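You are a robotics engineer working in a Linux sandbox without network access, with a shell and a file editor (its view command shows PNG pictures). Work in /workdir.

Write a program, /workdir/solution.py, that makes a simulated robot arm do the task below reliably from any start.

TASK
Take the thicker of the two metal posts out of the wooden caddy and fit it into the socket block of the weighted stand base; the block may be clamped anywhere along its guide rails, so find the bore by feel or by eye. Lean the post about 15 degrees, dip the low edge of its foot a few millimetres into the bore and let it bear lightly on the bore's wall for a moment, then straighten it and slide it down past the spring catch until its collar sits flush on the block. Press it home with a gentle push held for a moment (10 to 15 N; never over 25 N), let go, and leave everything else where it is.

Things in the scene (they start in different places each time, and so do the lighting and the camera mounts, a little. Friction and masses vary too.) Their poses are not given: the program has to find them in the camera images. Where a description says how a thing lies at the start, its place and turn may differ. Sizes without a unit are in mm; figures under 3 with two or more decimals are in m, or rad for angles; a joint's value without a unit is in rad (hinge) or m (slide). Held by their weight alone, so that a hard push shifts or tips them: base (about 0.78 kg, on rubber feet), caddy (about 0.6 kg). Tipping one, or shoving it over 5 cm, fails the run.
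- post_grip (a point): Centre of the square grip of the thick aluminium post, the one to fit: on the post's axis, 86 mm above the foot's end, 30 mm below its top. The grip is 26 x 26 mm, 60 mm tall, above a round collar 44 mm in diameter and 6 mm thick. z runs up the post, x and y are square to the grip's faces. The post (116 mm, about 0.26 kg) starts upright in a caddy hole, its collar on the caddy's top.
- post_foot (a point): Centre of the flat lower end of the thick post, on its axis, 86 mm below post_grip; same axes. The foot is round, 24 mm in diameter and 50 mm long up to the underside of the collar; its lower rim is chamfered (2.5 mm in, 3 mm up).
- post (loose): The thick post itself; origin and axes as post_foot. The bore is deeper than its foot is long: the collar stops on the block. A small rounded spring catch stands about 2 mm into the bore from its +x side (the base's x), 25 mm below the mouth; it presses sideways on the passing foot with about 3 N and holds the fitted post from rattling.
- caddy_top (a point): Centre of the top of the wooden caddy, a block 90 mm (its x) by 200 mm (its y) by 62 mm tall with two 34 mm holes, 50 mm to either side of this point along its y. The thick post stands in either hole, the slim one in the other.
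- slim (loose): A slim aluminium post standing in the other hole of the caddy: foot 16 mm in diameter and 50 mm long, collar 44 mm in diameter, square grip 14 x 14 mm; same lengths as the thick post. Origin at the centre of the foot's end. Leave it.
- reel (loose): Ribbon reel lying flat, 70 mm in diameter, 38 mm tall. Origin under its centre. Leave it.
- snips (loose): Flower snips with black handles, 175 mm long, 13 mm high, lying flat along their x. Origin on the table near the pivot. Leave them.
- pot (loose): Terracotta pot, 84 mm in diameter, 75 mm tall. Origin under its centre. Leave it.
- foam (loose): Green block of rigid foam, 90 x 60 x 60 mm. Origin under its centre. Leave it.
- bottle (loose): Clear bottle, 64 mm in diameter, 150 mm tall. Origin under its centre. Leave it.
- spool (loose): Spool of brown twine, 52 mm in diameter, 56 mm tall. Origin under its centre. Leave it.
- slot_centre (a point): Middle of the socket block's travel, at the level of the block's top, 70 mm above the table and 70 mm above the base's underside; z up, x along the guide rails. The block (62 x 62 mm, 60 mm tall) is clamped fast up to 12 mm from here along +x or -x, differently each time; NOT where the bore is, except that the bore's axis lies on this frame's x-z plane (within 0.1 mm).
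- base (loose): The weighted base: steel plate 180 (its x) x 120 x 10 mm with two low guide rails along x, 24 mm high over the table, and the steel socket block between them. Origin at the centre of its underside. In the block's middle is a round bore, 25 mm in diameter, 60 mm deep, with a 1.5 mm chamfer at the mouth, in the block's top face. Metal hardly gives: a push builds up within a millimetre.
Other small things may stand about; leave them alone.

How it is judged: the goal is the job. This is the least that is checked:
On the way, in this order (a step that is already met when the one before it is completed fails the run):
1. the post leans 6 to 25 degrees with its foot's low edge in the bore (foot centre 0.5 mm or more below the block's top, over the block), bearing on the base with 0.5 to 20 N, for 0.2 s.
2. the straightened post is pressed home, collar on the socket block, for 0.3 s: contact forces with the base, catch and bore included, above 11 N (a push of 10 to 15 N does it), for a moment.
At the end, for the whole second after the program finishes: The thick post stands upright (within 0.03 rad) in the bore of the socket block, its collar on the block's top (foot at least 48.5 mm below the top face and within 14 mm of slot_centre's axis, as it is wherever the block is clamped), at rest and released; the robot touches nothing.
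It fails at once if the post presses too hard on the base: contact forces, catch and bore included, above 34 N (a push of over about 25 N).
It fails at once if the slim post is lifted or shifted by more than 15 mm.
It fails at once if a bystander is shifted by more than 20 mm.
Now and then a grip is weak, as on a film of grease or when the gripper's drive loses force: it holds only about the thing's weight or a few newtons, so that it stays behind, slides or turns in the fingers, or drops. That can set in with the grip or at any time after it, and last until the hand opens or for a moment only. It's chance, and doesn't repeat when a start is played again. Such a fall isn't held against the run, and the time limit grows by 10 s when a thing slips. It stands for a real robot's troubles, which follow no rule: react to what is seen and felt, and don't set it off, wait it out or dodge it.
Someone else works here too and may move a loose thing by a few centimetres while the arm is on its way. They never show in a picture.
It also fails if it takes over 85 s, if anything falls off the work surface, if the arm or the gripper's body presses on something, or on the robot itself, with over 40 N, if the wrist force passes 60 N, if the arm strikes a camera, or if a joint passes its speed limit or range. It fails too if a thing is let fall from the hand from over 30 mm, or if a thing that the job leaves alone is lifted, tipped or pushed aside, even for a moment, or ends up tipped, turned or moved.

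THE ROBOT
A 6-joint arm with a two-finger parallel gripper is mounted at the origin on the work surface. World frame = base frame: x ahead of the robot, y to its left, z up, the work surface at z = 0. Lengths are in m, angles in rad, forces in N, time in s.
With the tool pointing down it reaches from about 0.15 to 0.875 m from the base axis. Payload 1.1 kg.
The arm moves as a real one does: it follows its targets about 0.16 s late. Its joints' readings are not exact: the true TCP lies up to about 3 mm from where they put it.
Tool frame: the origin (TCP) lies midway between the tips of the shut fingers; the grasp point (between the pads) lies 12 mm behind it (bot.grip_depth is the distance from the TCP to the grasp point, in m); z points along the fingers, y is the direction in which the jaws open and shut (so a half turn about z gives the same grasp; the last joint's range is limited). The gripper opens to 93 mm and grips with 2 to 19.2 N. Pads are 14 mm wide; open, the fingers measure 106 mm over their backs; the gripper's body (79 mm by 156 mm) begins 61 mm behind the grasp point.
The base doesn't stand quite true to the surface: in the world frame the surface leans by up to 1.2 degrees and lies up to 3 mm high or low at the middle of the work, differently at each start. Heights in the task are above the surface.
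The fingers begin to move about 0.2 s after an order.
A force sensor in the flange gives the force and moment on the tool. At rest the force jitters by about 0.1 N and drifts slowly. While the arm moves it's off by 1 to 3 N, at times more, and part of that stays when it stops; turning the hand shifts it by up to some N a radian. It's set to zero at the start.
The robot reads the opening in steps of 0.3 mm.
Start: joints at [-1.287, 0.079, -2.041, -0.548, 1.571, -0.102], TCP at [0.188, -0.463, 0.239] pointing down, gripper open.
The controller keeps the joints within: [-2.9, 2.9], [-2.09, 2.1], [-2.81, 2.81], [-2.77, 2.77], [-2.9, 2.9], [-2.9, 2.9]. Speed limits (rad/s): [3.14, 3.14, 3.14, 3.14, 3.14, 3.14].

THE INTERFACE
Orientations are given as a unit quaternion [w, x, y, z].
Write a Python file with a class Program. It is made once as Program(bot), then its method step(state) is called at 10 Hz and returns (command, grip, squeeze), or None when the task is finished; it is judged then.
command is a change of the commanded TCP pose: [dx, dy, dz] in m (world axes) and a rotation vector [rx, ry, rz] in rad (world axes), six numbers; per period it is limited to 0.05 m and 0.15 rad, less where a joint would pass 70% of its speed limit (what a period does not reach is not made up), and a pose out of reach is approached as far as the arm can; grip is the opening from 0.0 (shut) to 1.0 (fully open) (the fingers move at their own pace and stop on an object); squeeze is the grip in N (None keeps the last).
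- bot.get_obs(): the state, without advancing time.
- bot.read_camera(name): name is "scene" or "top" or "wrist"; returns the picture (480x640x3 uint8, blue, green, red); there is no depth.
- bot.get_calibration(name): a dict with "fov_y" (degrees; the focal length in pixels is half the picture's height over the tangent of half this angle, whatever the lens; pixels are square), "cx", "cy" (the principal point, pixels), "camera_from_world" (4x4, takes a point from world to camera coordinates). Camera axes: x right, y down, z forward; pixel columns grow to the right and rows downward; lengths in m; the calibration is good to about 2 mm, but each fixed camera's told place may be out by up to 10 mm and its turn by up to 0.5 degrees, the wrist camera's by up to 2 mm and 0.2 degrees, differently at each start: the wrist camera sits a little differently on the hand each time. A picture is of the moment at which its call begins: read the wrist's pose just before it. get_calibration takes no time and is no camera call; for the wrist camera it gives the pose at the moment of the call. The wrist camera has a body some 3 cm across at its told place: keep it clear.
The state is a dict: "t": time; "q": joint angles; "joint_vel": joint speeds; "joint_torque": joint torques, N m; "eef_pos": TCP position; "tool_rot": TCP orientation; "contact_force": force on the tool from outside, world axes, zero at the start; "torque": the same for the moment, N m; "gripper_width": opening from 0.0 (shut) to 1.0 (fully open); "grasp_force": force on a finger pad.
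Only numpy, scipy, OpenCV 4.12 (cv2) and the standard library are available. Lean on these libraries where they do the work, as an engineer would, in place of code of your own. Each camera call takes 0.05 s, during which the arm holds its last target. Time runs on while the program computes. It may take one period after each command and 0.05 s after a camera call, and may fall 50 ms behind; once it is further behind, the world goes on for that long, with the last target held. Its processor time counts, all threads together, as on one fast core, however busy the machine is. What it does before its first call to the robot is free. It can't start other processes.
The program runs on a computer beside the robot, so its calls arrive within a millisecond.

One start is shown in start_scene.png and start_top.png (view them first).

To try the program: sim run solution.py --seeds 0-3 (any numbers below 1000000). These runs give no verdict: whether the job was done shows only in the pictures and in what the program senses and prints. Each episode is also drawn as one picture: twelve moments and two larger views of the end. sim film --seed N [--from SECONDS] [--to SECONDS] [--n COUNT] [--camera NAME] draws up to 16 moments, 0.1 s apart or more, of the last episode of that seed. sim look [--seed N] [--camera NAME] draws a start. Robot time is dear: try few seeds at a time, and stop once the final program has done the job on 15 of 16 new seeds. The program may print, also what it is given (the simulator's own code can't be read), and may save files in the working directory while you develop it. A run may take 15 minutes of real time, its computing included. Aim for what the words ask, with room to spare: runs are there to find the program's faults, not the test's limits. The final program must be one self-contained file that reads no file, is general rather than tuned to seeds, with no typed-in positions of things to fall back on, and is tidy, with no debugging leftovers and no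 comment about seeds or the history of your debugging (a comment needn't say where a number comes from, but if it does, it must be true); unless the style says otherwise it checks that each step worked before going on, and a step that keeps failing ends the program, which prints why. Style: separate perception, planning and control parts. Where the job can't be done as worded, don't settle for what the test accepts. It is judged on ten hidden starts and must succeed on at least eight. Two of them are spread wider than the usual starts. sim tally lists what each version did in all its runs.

View /workdir/start_scene.png

View /workdir/start_top.png

```bash
cd /workdir; ls -la; sim --help; sim run --help; sim look --help; sim film --help; nproc; python3 -V
```

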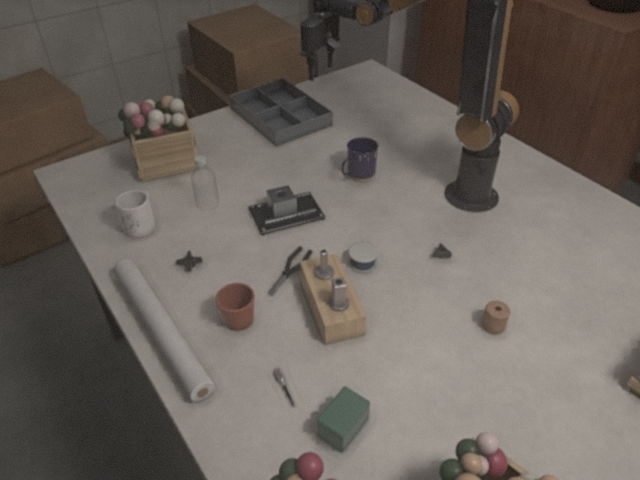

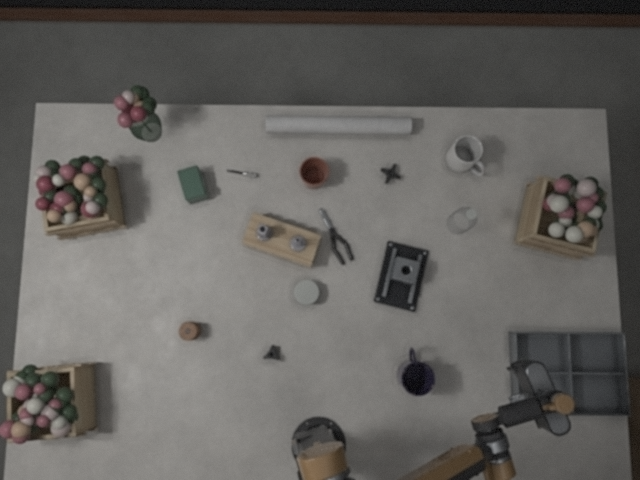

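```text
total 752
drwxr-xr-x  3 agent agent   4096 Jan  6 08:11 .
drwxr-xr-x 23 root  root    4096 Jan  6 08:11 ..
drwxr-xr-x  2 agent agent   4096 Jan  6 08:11 pics
-rw-r--r--  1 agent agent 390023 Jan  1  1970 start_scene.png
-rw-r--r--  1 agent agent 363618 Jan  1  1970 start_top.png
usage: sim [-h] {run,look,film,tally} ...

positional arguments:
  {run,look,film,tally}

options:
  -h, --help            show this help message and exit
usage: sim run [-h] [--seeds SEEDS] [--film] program

positional arguments:
  program

options:
  -h, --help     show this help message and exit
  --seeds SEEDS
  --film
usage: sim look [-h] [--seed SEED] [--camera CAMERA]

options:
  -h, --help       show this help message and exit
  --seed SEED
  --camera CAMERA
usage: sim film [-h] [--seed SEED] [--from START] [--to STOP] [--n N]
                [--camera CAMERA]

options:
  -h, --help       show this help message and exit
  --seed SEED
  --from START
  --to STOP
  --n N
  --camera CAMERA
4
Python 3.13.15
```

```bash
cd /workdir; for s in 0 1 2 3 4 5 6 7; do sim look --seed $s --camera top; done; sim look --seed 0 --camera wrist; ls pics; python3 -c "import cv2,scipy;print(cv2.__version__,scipy.__version__)"; pip list 2>/dev/null
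```

```text
picture: /workdir/pics/look_1.png
picture: /workdir/pics/look_2.png
picture: /workdir/pics/look_3.png
picture: /workdir/pics/look_4.png
picture: /workdir/pics/look_5.png
picture: /workdir/pics/look_6.png
picture: /workdir/pics/look_7.png
picture: /workdir/pics/look_8.png
picture: /workdir/pics/look_9.png
look_1.png
look_2.png
look_3.png
look_4.png
look_5.png
look_6.png
look_7.png
look_8.png
look_9.png
4.12.0 1.16.1
```

```bash
cd /workdir; mkdir -p dev; python3 -c "
import cv2,numpy as np
im=[cv2.imread(f'pics/look_{i}.png') for i in range(1,10)]
print([i.shape for i in im])
cv2.imwrite('dev/m.png',np.vstack([np.hstack(im[i:i+3]) for i in (0,3,6)]))"
```

View /workdir/dev/m.png

```text
[(480, 640, 3), (480, 640, 3), (480, 640, 3), (480, 640, 3), (480, 640, 3), (480, 640, 3), (480, 640, 3), (480, 640, 3), (480, 640, 3)]
```

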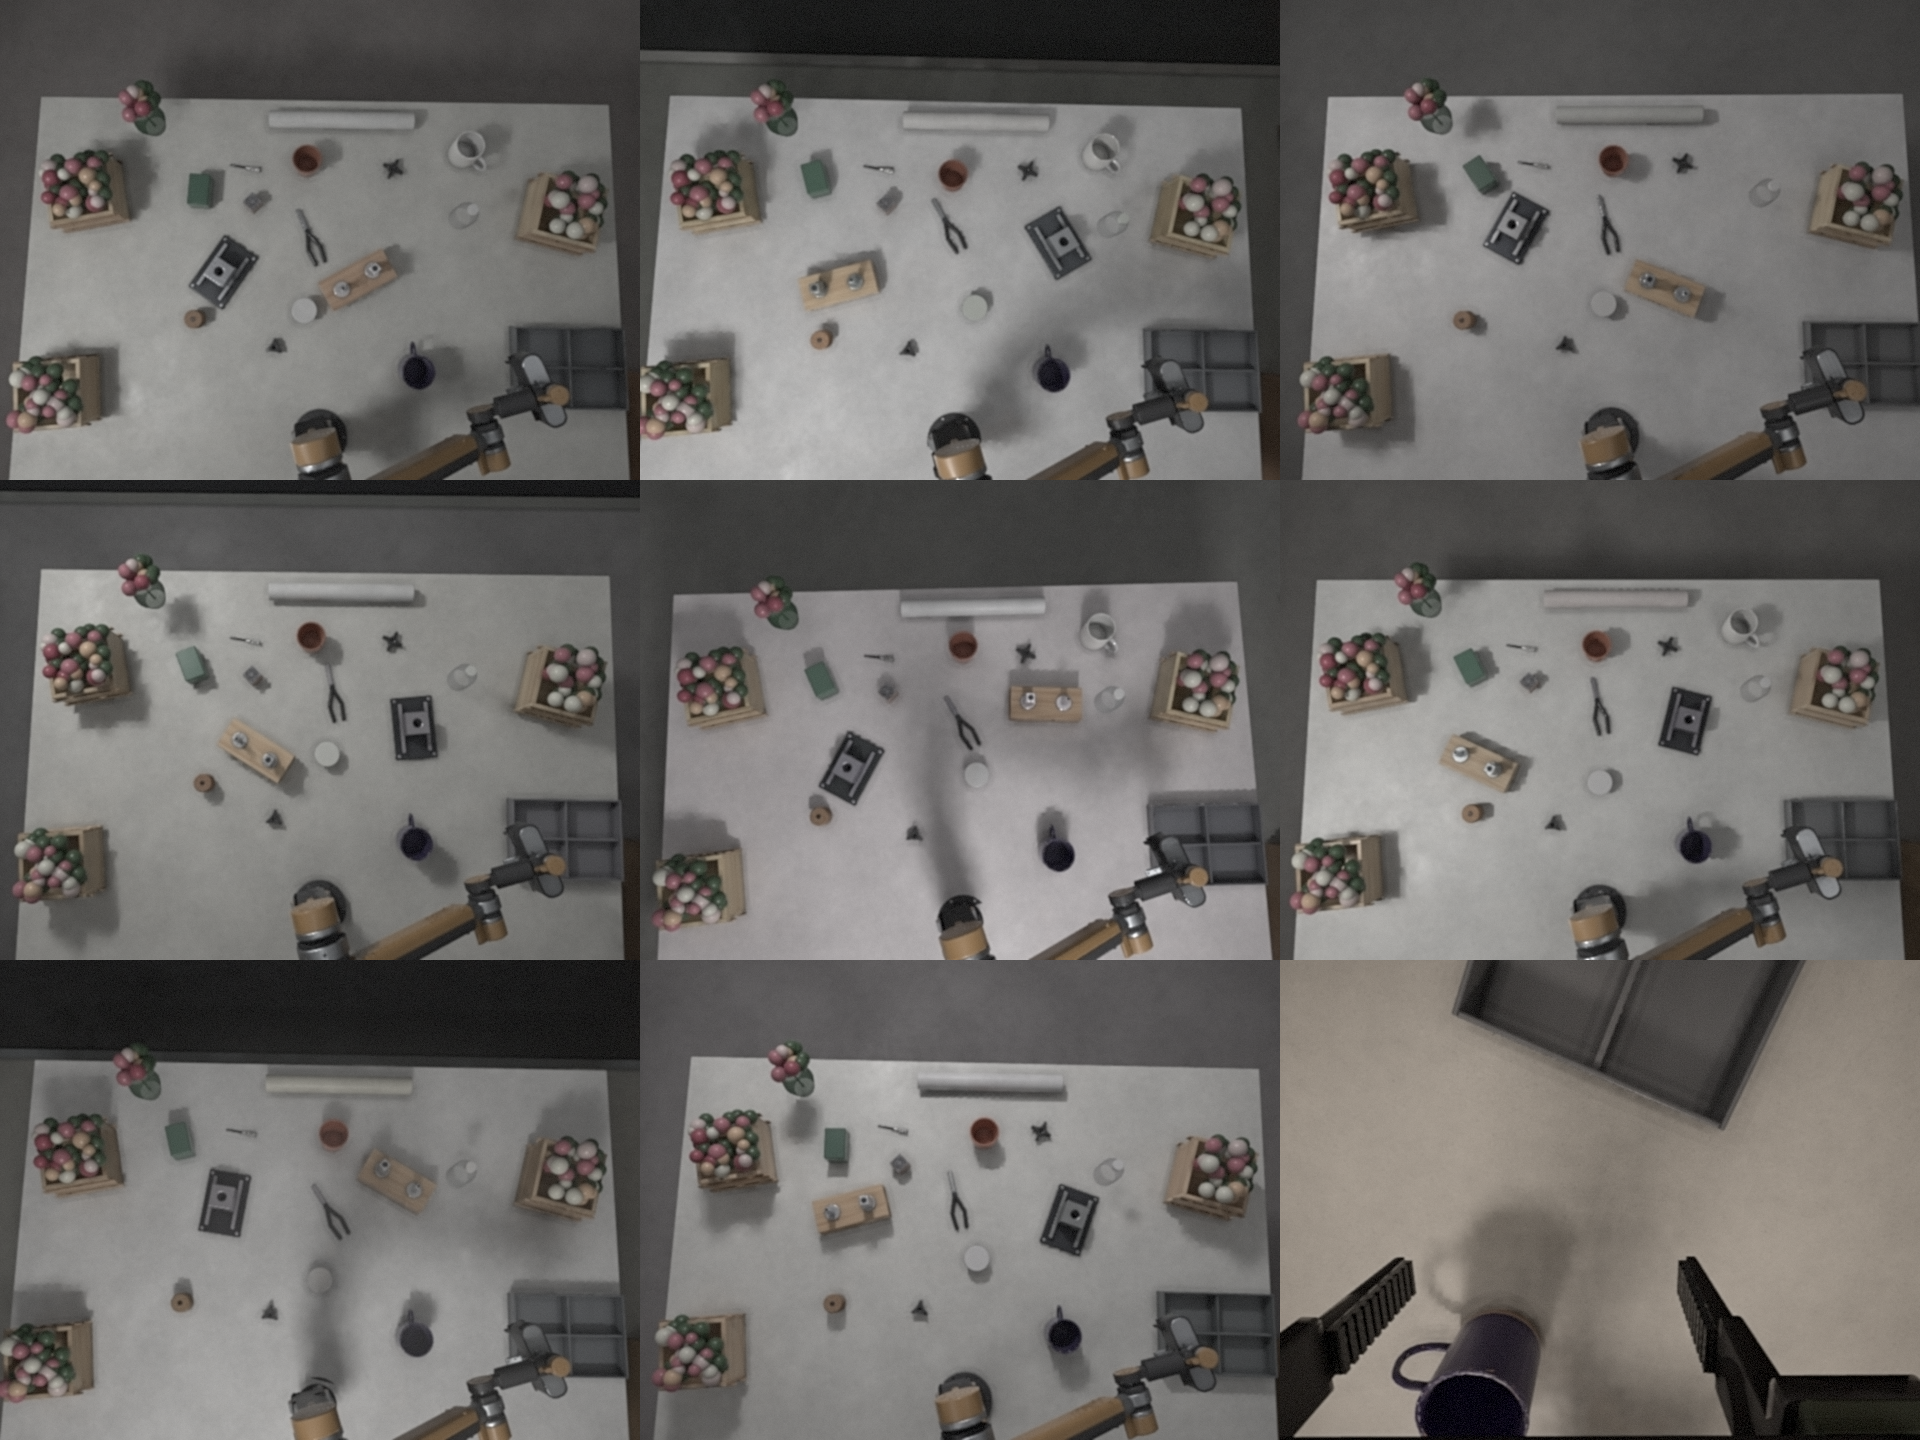

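```bash
cd /workdir; cat > dev/p0.py <<'E'
import numpy as np, pickle, time
from scipy.spatial.transform import Rotation as R
np.set_printoptions(precision=4,suppress=True)
class Program:
    def __init__(s,bot):
        s.bot=bot
        st=bot.get_obs(); print(st, bot.grip_depth, [a for a in dir(bot) if a[0]!='_'])
        d={'st':st}
        for c in ('top','scene','wrist'):
            k=bot.get_calibration(c); d[c]=(k,bot.read_camera(c))
            print(c,{a:b for a,b in k.items() if a!='camera_from_world'}); print(np.linalg.inv(k['camera_from_world']))
        T=np.eye(4); q=st['tool_rot']; T[:3,:3]=R.from_quat(q,scalar_first=True).as_matrix(); T[:3,3]=st['eef_pos']
        print(T); print(np.linalg.inv(T)@np.linalg.inv(k['camera_from_world']))
        pickle.dump(d,open('/workdir/dev/s_%d.pkl'%(time.time()*1000),'wb'))
    def step(s,st): return None
E
sim run dev/p0.py --seeds 0-1; ls dev pics
```

```text
seed 0: ran (1.45 s)
  peaks (forces smoothed over 0.04 s; joint_speed as a share of its limit): {'wrist_N': 0.02, 'joint_speed': 0.0}
  printed:
    {'t': 0.0, 'q': array([-1.2873,  0.0792, -2.0417, -0.5476,  1.5708, -0.1023]), 'joint_vel': array([ 0.0007, -0.0004, -0.0016,  0.001 , -0.0012, -0.0002]), 'joint_torque': array([-0.0491, -9.7035,  8.5594, -1.668 , -0.0076,  0.0013]), 'eef_pos': array([ 0.188 , -0.4626,  0.2376]), 'tool_rot': array([-0.0008,  0.8296, -0.5584, -0.001 ]), 'contact_force': array([0., 0., 0.]), 'torque': array([-0.    , -0.0005,  0.0003]), 'grasp_force': 0.0, 'gripper_width': 1.0011168384879725} 0.0115 ['PlanningError', 'get_calibration', 'get_obs', 'grip_depth', 'read_camera']
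    top {'fov_y': 47.876681212241785, 'cx': 317.38478978706655, 'cy': 243.60217713729742}
    [[ 0.0082 -0.9924  0.1231  0.3449]
     [-0.9999 -0.0068  0.0119 -0.0052]
     [-0.011  -0.1232 -0.9923  1.5557]
     [ 0.      0.      0.      1.    ]]
    scene {'fov_y': 45.55521848360094, 'cx': 315.2412399391211, 'cy': 243.0276862900204}
    [[-0.8185  0.3866 -0.425   1.0633]
     [ 0.5742  0.5721 -0.5856  0.7672]
     [ 0.0167 -0.7234 -0.6902  0.9714]
     [ 0.      0.      0.      1.    ]]
    wrist {'fov_y': 58.00821443732164, 'cx': 325.19346331323175, 'cy': 231.47866584473383}
    [[-0.9262 -0.3638 -0.0992  0.193 ]
     [-0.3771  0.8934  0.2441 -0.5334]
     [-0.0002  0.2635 -0.9647  0.3803]
     [ 0.      0.      0.      1.    ]]
    [[ 0.3763 -0.9265 -0.0007  0.188 ]
     [-0.9265 -0.3763  0.0024 -0.4626]
     [-0.0025 -0.0003 -1.      0.2376]
     [ 0.      0.      0.      1.    ]]
    [[ 0.0008 -0.9653 -0.2611  0.0671]
     [ 1.      0.0008  0.0003  0.022 ]
     [-0.0001 -0.2611  0.9653 -0.1429]
     [ 0.      0.      0.      1.    ]]
seed 1: ran (1.45 s)
  peaks (forces smoothed over 0.04 s; joint_speed as a share of its limit): {'wrist_N': 0.04, 'joint_speed': 0.0}
  printed:
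    {'t': 0.0, 'q': array([-1.2873,  0.0789, -2.0417, -0.5476,  1.5708, -0.1023]), 'joint_vel': array([-0.0006, -0.0041, -0.0008, -0.0012,  0.0009,  0.0015]), 'joint_torque': array([  0.1571, -12.3311,   8.5258,  -1.6623,   0.008 ,   0.0033]), 'eef_pos': array([ 0.188 , -0.4626,  0.2377]), 'tool_rot': array([-0.0007,  0.8295, -0.5584, -0.0008]), 'contact_force': array([0., 0., 0.]), 'torque': array([0.0058, 0.0039, 0.0022]), 'grasp_force': 0.0, 'gripper_width': 1.0011168384879725} 0.0115 ['PlanningError', 'get_calibration', 'get_obs', 'grip_depth', 'read_camera']
    top {'fov_y': 47.876681212241785, 'cx': 317.38478978706655, 'cy': 243.60217713729742}
    [[ 0.0147 -0.9937  0.1111  0.3642]
     [-0.9997 -0.0166 -0.0161  0.036 ]
     [ 0.0179 -0.1108 -0.9937  1.5346]
     [ 0.      0.      0.      1.    ]]
    scene {'fov_y': 45.55521848360094, 'cx': 315.2412399391211, 'cy': 243.0276862900204}
    [[-0.836   0.3762 -0.3996  1.0646]
     [ 0.5488  0.5699 -0.6116  0.8009]
     [-0.0024 -0.7306 -0.6828  0.9474]
     [ 0.      0.      0.      1.    ]]
    wrist {'fov_y': 58.00821443732164, 'cx': 325.19346331323175, 'cy': 231.47866584473383}
    [[-0.9262 -0.3638 -0.099   0.1929]
     [-0.3771  0.8936  0.2436 -0.5333]
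     [-0.0001  0.2629 -0.9648  0.3806]
     [ 0.      0.      0.      1.    ]]
    [[ 0.3763 -0.9265 -0.0006  0.188 ]
     [-0.9265 -0.3763  0.0021 -0.4626]
     [-0.0022 -0.0002 -1.      0.2377]
     [ 0.      0.      0.      1.    ]]
    [[ 0.0008 -0.9654 -0.2608  0.0671]
     [ 1.      0.0008  0.0003  0.022 ]
     [-0.0001 -0.2608  0.9654 -0.143 ]
     [ 0.      0.      0.      1.    ]]
2 run
dev:
m.png
p0.py
s_1799223231008.pkl
s_1799223231042.pkl

pics:
look_1.png
look_2.png
look_3.png
look_4.png
look_5.png
look_6.png
look_7.png
look_8.png
look_9.png
```

```bash
cd /workdir; mkdir -p dev/top; for s in $(seq 0 47); do p=$(sim look --seed $s --camera top | awk '{print $2}'); mv $p dev/top/$s.png; done; python3 -c "
import cv2,numpy as np
im=[cv2.imread(f'dev/top/{i}.png')[110:370,130:510] for i in range(8,48)]
cv2.imwrite('dev/m.png',np.vstack([np.hstack(im[i:i+5]) for i in range(0,40,5)]))"
```

View /workdir/dev/m.png

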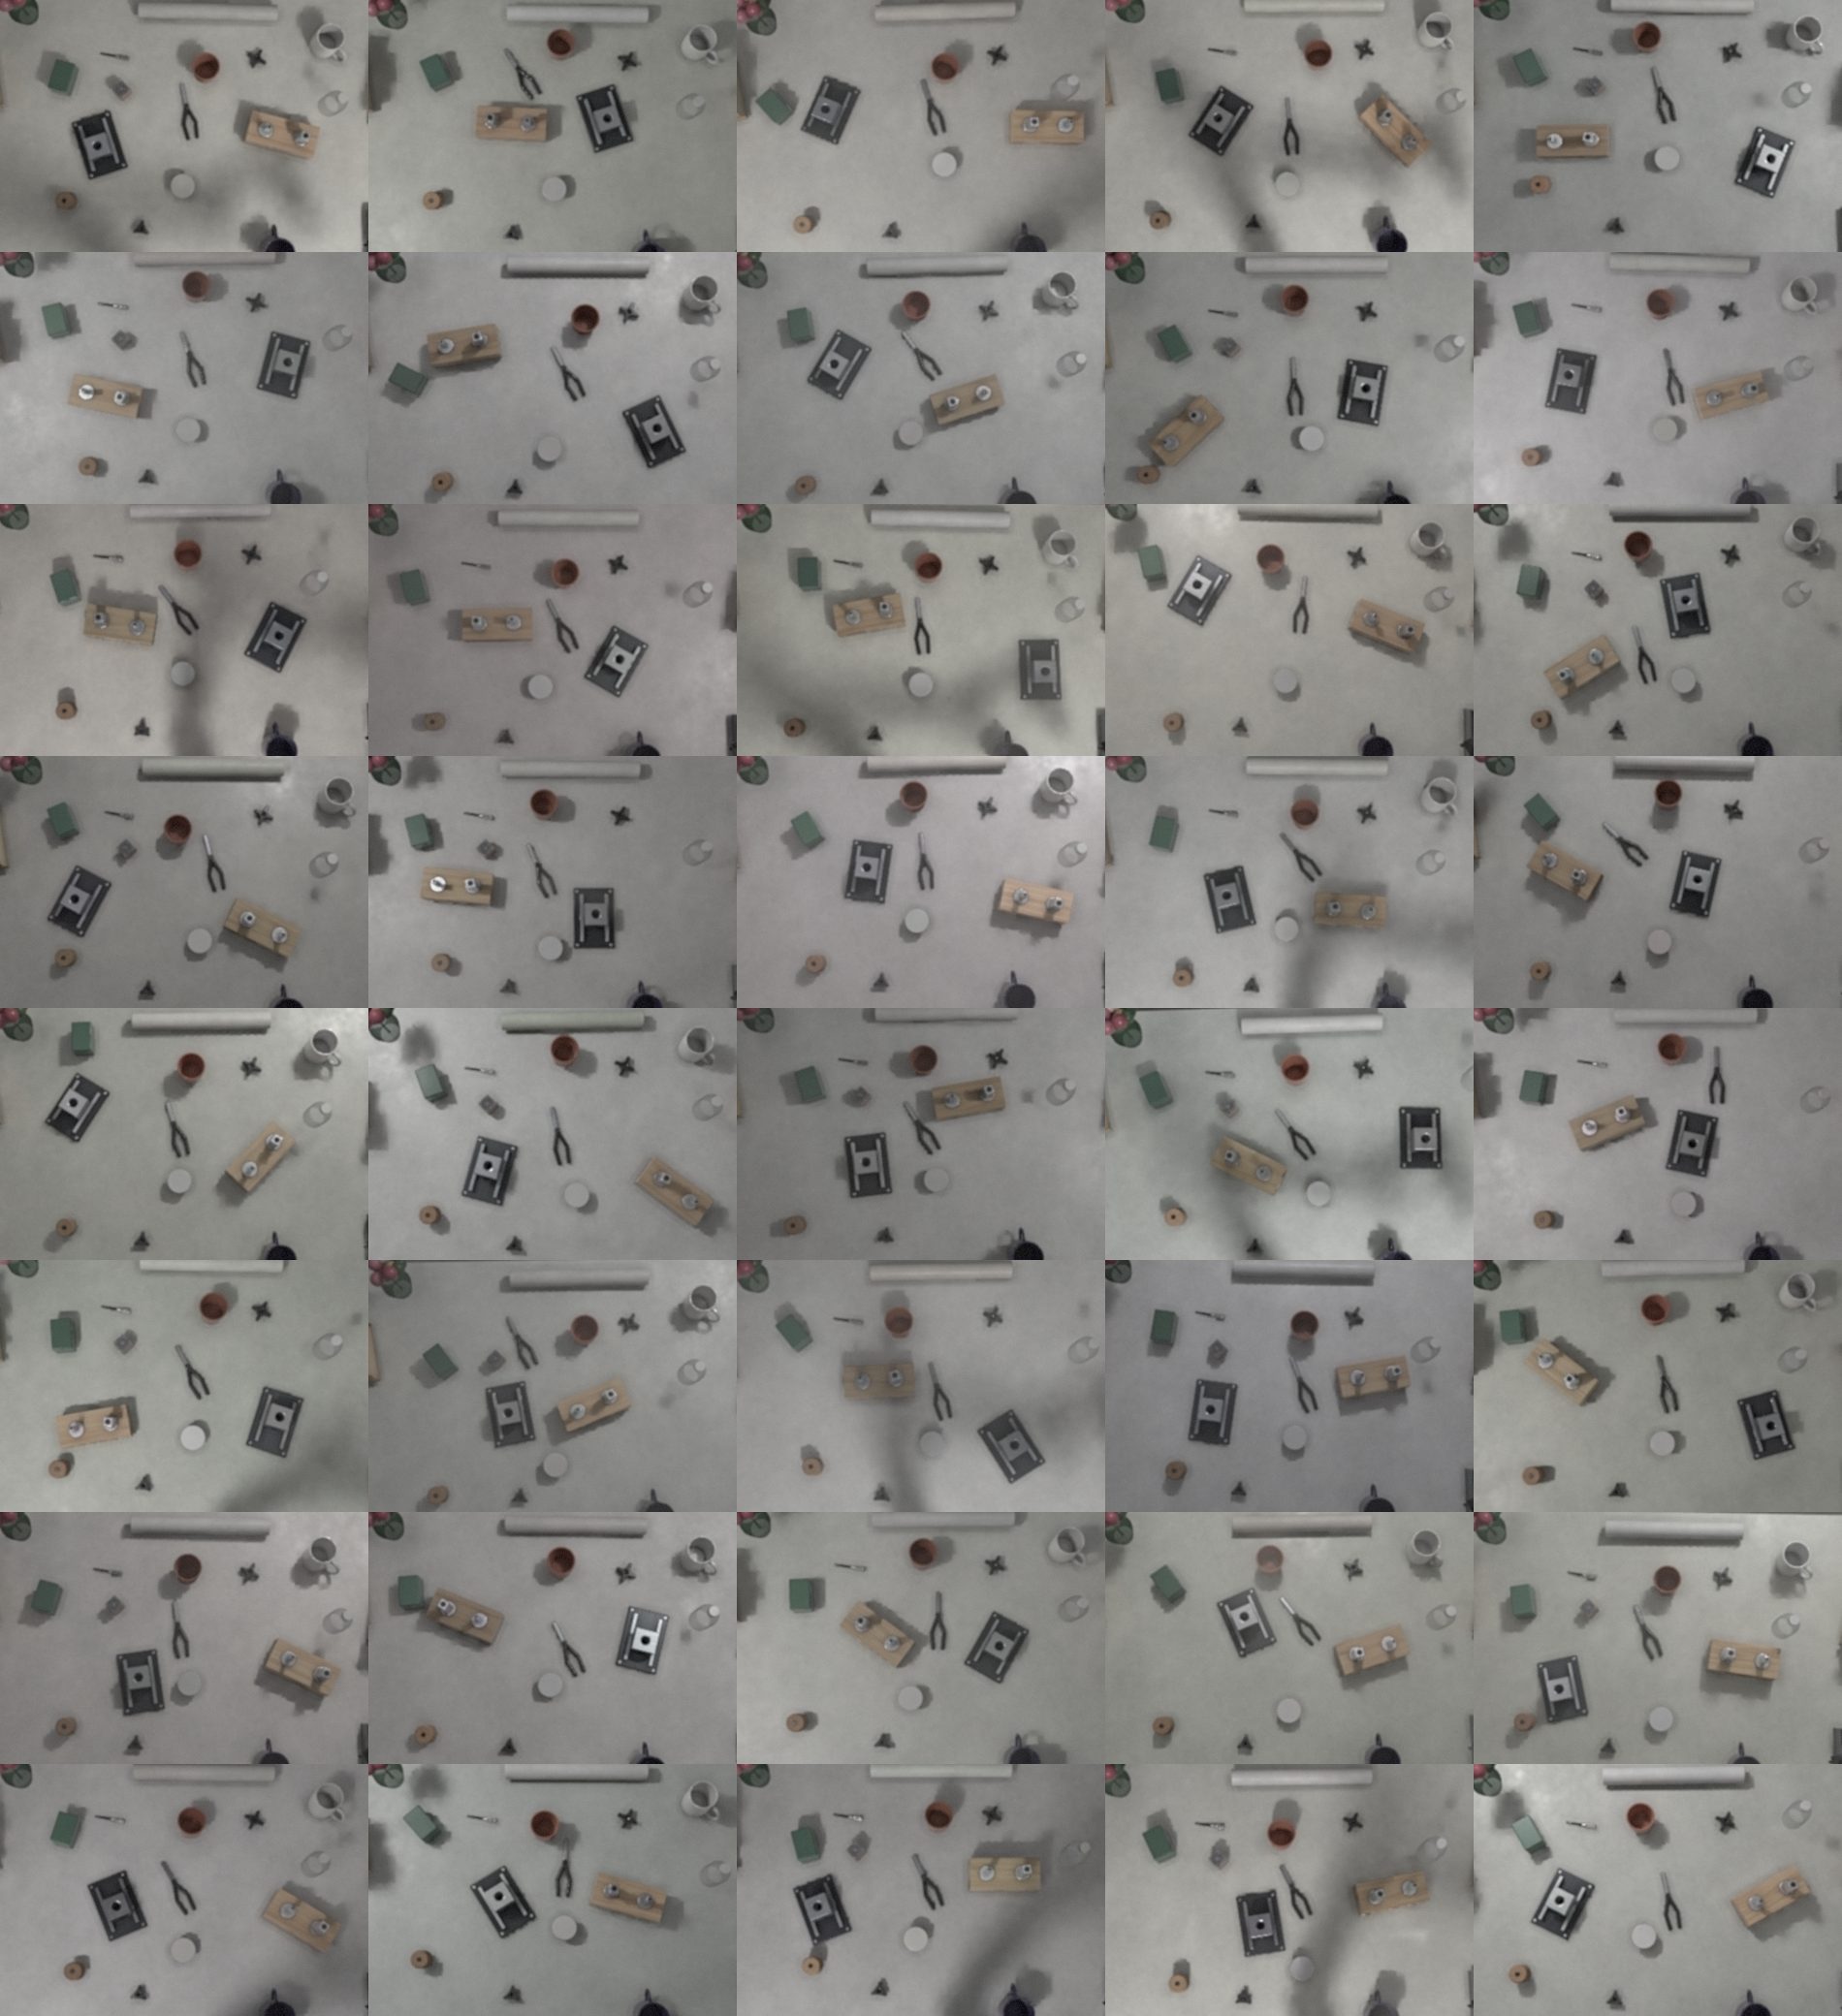

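```bash
cd /workdir; cat > dev/coarse.py <<'E'
import numpy as np, cv2
from scipy.spatial.transform import Rotation as Rot
class View:
    def __init__(s,img,cal):
        s.img=img; s.f=240/np.tan(np.radians(cal['fov_y'])/2); s.c=np.array([cal['cx'],cal['cy']]); s.T=np.array(cal['camera_from_world'])
    def project(s,P):
        p=P@s.T[:3,:3].T+s.T[:3,3]
        return p[...,:2]/p[...,2:]*s.f+s.c
def plan(view,z,x0,y0,nx,ny,res):
    X,Y=np.meshgrid(x0+res*np.arange(nx),y0+res*np.arange(ny))
    uv=view.project(np.dstack([X,Y,np.full_like(X,z)])).astype(np.float32)
    return cv2.remap(view.img,uv,None,cv2.INTER_LINEAR,borderMode=cv2.BORDER_REPLICATE).astype(np.float32)
def base_t(x,y):
    t=np.ones_like(x); t[(abs(x)<.09)&(abs(y)<.06)]=0
    t[(abs(x)<.07)&(abs(abs(y)-.037)<.006)]=.6
    t[(abs(x)<.031)&(abs(y)<.031)]=.6
    t[np.hypot(x,y)<.0125]=0
    return t
def caddy_t(x,y):
    return ((abs(x)<.045)&(abs(y)<.1)&(np.hypot(x,abs(y)-.05)>.022)).astype(float)
def match(ch,tf,res,half):
    g=np.arange(-int(half/res),int(half/res)+1)*res; X,Y=np.meshgrid(g,g); best=(-1,)
    for a in np.radians(np.arange(0,180,6)):
        t=cv2.GaussianBlur(tf(X*np.cos(a)+Y*np.sin(a),-X*np.sin(a)+Y*np.cos(a)).astype(np.float32),(0,0),1)
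        _,m,_,l=cv2.minMaxLoc(cv2.matchTemplate(ch,t,cv2.TM_CCOEFF_NORMED))
        if m>best[0]: best=(m,l[0]*res+g[-1],l[1]*res+g[-1],a)
    return best
def find(view):
    res=.004;x0,y0=.05,-.6
    p=plan(view,.025,x0,y0,210,300,res); b=match(np.log(p.mean(2)+10),base_t,res,.11)
    p=plan(view,.062,x0,y0,210,300,res); c=match(np.clip((p[...,2]-p[...,0])/(p.sum(2)+30),-.1,.2),caddy_t,res,.115)
    return [(m[0],m[1]+x0,m[2]+y0,m[3]) for m in (b,c)]
if __name__=='__main__':
    import pickle,glob,time
    cal=pickle.load(open(sorted(glob.glob('dev/s_*.pkl'))[0],'rb'))['top'][0]
    for i in range(48):
        t=time.time();r=find(View(cv2.imread(f'dev/top/{i}.png'),cal)); print(i,np.round(r,3).tolist(),round(time.time()-t,2))
E
python3 dev/coarse.py
```

```text
0 [[0.823, 0.45, 0.276, 2.513], [0.973, 0.434, -0.096, 0.524]] 0.06
1 [[0.897, 0.542, -0.276, 0.524], [0.953, 0.41, 0.336, 0.314]] 0.06
2 [[0.753, 0.574, 0.244, 2.618], [0.97, 0.41, -0.172, 2.827]] 0.06
3 [[0.88, 0.53, -0.26, 0.105], [0.964, 0.454, 0.18, 2.618]] 0.06
4 [[0.902, 0.406, 0.308, 2.723], [0.955, 0.59, -0.228, 0.0]] 0.06
5 [[0.927, 0.546, -0.236, 2.932], [0.957, 0.418, 0.336, 2.723]] 0.06
6 [[0.917, 0.534, 0.272, 2.932], [0.934, 0.598, -0.208, 2.618]] 0.06
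7 [[0.867, 0.494, -0.304, 2.827], [0.942, 0.51, 0.304, 0.314]] 0.07
8 [[0.927, 0.486, 0.252, 0.314], [0.956, 0.522, -0.272, 2.932]] 0.06
9 [[0.921, 0.57, -0.148, 0.314], [0.968, 0.546, 0.124, 0.0]] 0.06
10 [[0.901, 0.586, 0.268, 2.723], [0.921, 0.546, -0.352, 0.0]] 0.06
11 [[0.91, 0.558, 0.204, 2.618], [0.933, 0.534, -0.296, 2.304]] 0.06
12 [[0.662, 0.494, 0.316, 1.571], [0.92, 0.494, 0.244, 0.0]] 0.06
13 [[0.904, 0.59, -0.288, 2.932], [0.975, 0.486, 0.228, 2.932]] 0.06
14 [[0.866, 0.394, -0.288, 0.419], [0.926, 0.63, 0.26, 0.209]] 0.06
15 [[0.843, 0.578, 0.244, 2.618], [0.97, 0.482, -0.124, 0.314]] 0.06
16 [[0.828, 0.51, -0.208, 2.932], [0.913, 0.386, 0.296, 0.733]] 0.06
17 [[0.893, 0.534, 0.256, 2.932], [0.967, 0.498, -0.204, 0.314]] 0.06
18 [[0.902, 0.53, -0.264, 2.618], [0.947, 0.554, 0.188, 3.037]] 0.06
19 [[0.808, 0.462, -0.184, 2.618], [0.956, 0.554, 0.164, 0.0]] 0.06
20 [[0.884, 0.434, -0.34, 0.0], [0.957, 0.582, 0.156, 0.209]] 0.06
21 [[0.733, 0.534, -0.304, 1.257], [0.946, 0.554, -0.272, 2.827]] 0.06
22 [[0.829, 0.618, -0.072, 0.209], [0.943, 0.434, 0.22, 0.628]] 0.06
23 [[0.873, 0.486, 0.308, 2.723], [0.958, 0.414, -0.216, 2.723]] 0.06
24 [[0.851, 0.446, -0.116, 0.0], [0.942, 0.526, 0.276, 3.037]] 0.06
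25 [[0.893, 0.574, 0.16, 3.037], [0.952, 0.49, -0.32, 2.932]] 0.06
26 [[0.919, 0.494, 0.18, 0.209], [0.97, 0.466, -0.168, 3.037]] 0.06
27 [[0.833, 0.542, -0.104, 2.932], [0.957, 0.57, 0.272, 2.618]] 0.06
28 [[0.836, 0.618, 0.32, 2.618], [0.961, 0.482, -0.212, 0.838]] 0.06
29 [[0.78, 0.438, 0.184, 2.932], [0.968, 0.386, -0.34, 2.513]] 0.06
30 [[0.882, 0.454, 0.156, 0.105], [0.928, 0.646, -0.132, 0.209]] 0.06
31 [[0.866, 0.538, -0.38, 0.0], [0.981, 0.45, 0.12, 2.723]] 0.06
32 [[0.932, 0.518, -0.096, 2.932], [0.963, 0.57, 0.152, 0.419]] 0.06
33 [[0.846, 0.446, -0.26, 2.827], [0.912, 0.422, 0.256, 0.209]] 0.06
34 [[0.906, 0.462, 0.128, 0.209], [0.971, 0.49, -0.112, 0.419]] 0.06
35 [[0.905, 0.378, -0.256, 0.524], [0.952, 0.554, 0.124, 0.105]] 0.06
36 [[0.913, 0.466, 0.224, 3.037], [0.949, 0.57, -0.236, 0.209]] 0.06
37 [[0.89, 0.434, -0.312, 0.314], [0.927, 0.578, 0.28, 2.513]] 0.06
38 [[0.836, 0.418, 0.132, 0.105], [0.933, 0.462, -0.332, 2.723]] 0.06
39 [[0.65, 0.542, -0.256, 2.932], [0.935, 0.602, 0.26, 2.723]] 0.06
40 [[0.941, 0.522, -0.216, 2.618], [0.972, 0.55, 0.132, 2.513]] 0.06
41 [[0.755, 0.59, 0.132, 0.419], [0.972, 0.51, -0.228, 0.314]] 0.06
42 [[0.835, 0.394, 0.28, 0.209], [0.953, 0.482, -0.24, 3.037]] 0.06
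43 [[0.931, 0.494, 0.196, 0.419], [0.947, 0.462, -0.328, 2.618]] 0.06
44 [[0.758, 0.51, 0.148, 0.524], [0.955, 0.522, -0.208, 2.932]] 0.06
45 [[0.88, 0.486, 0.292, 0.419], [0.944, 0.59, -0.232, 0.0]] 0.06
46 [[0.849, 0.446, 0.088, 0.209], [0.963, 0.538, -0.284, 0.209]] 0.06
47 [[0.794, 0.502, 0.28, 2.723], [0.96, 0.53, -0.316, 0.524]] 0.06
```

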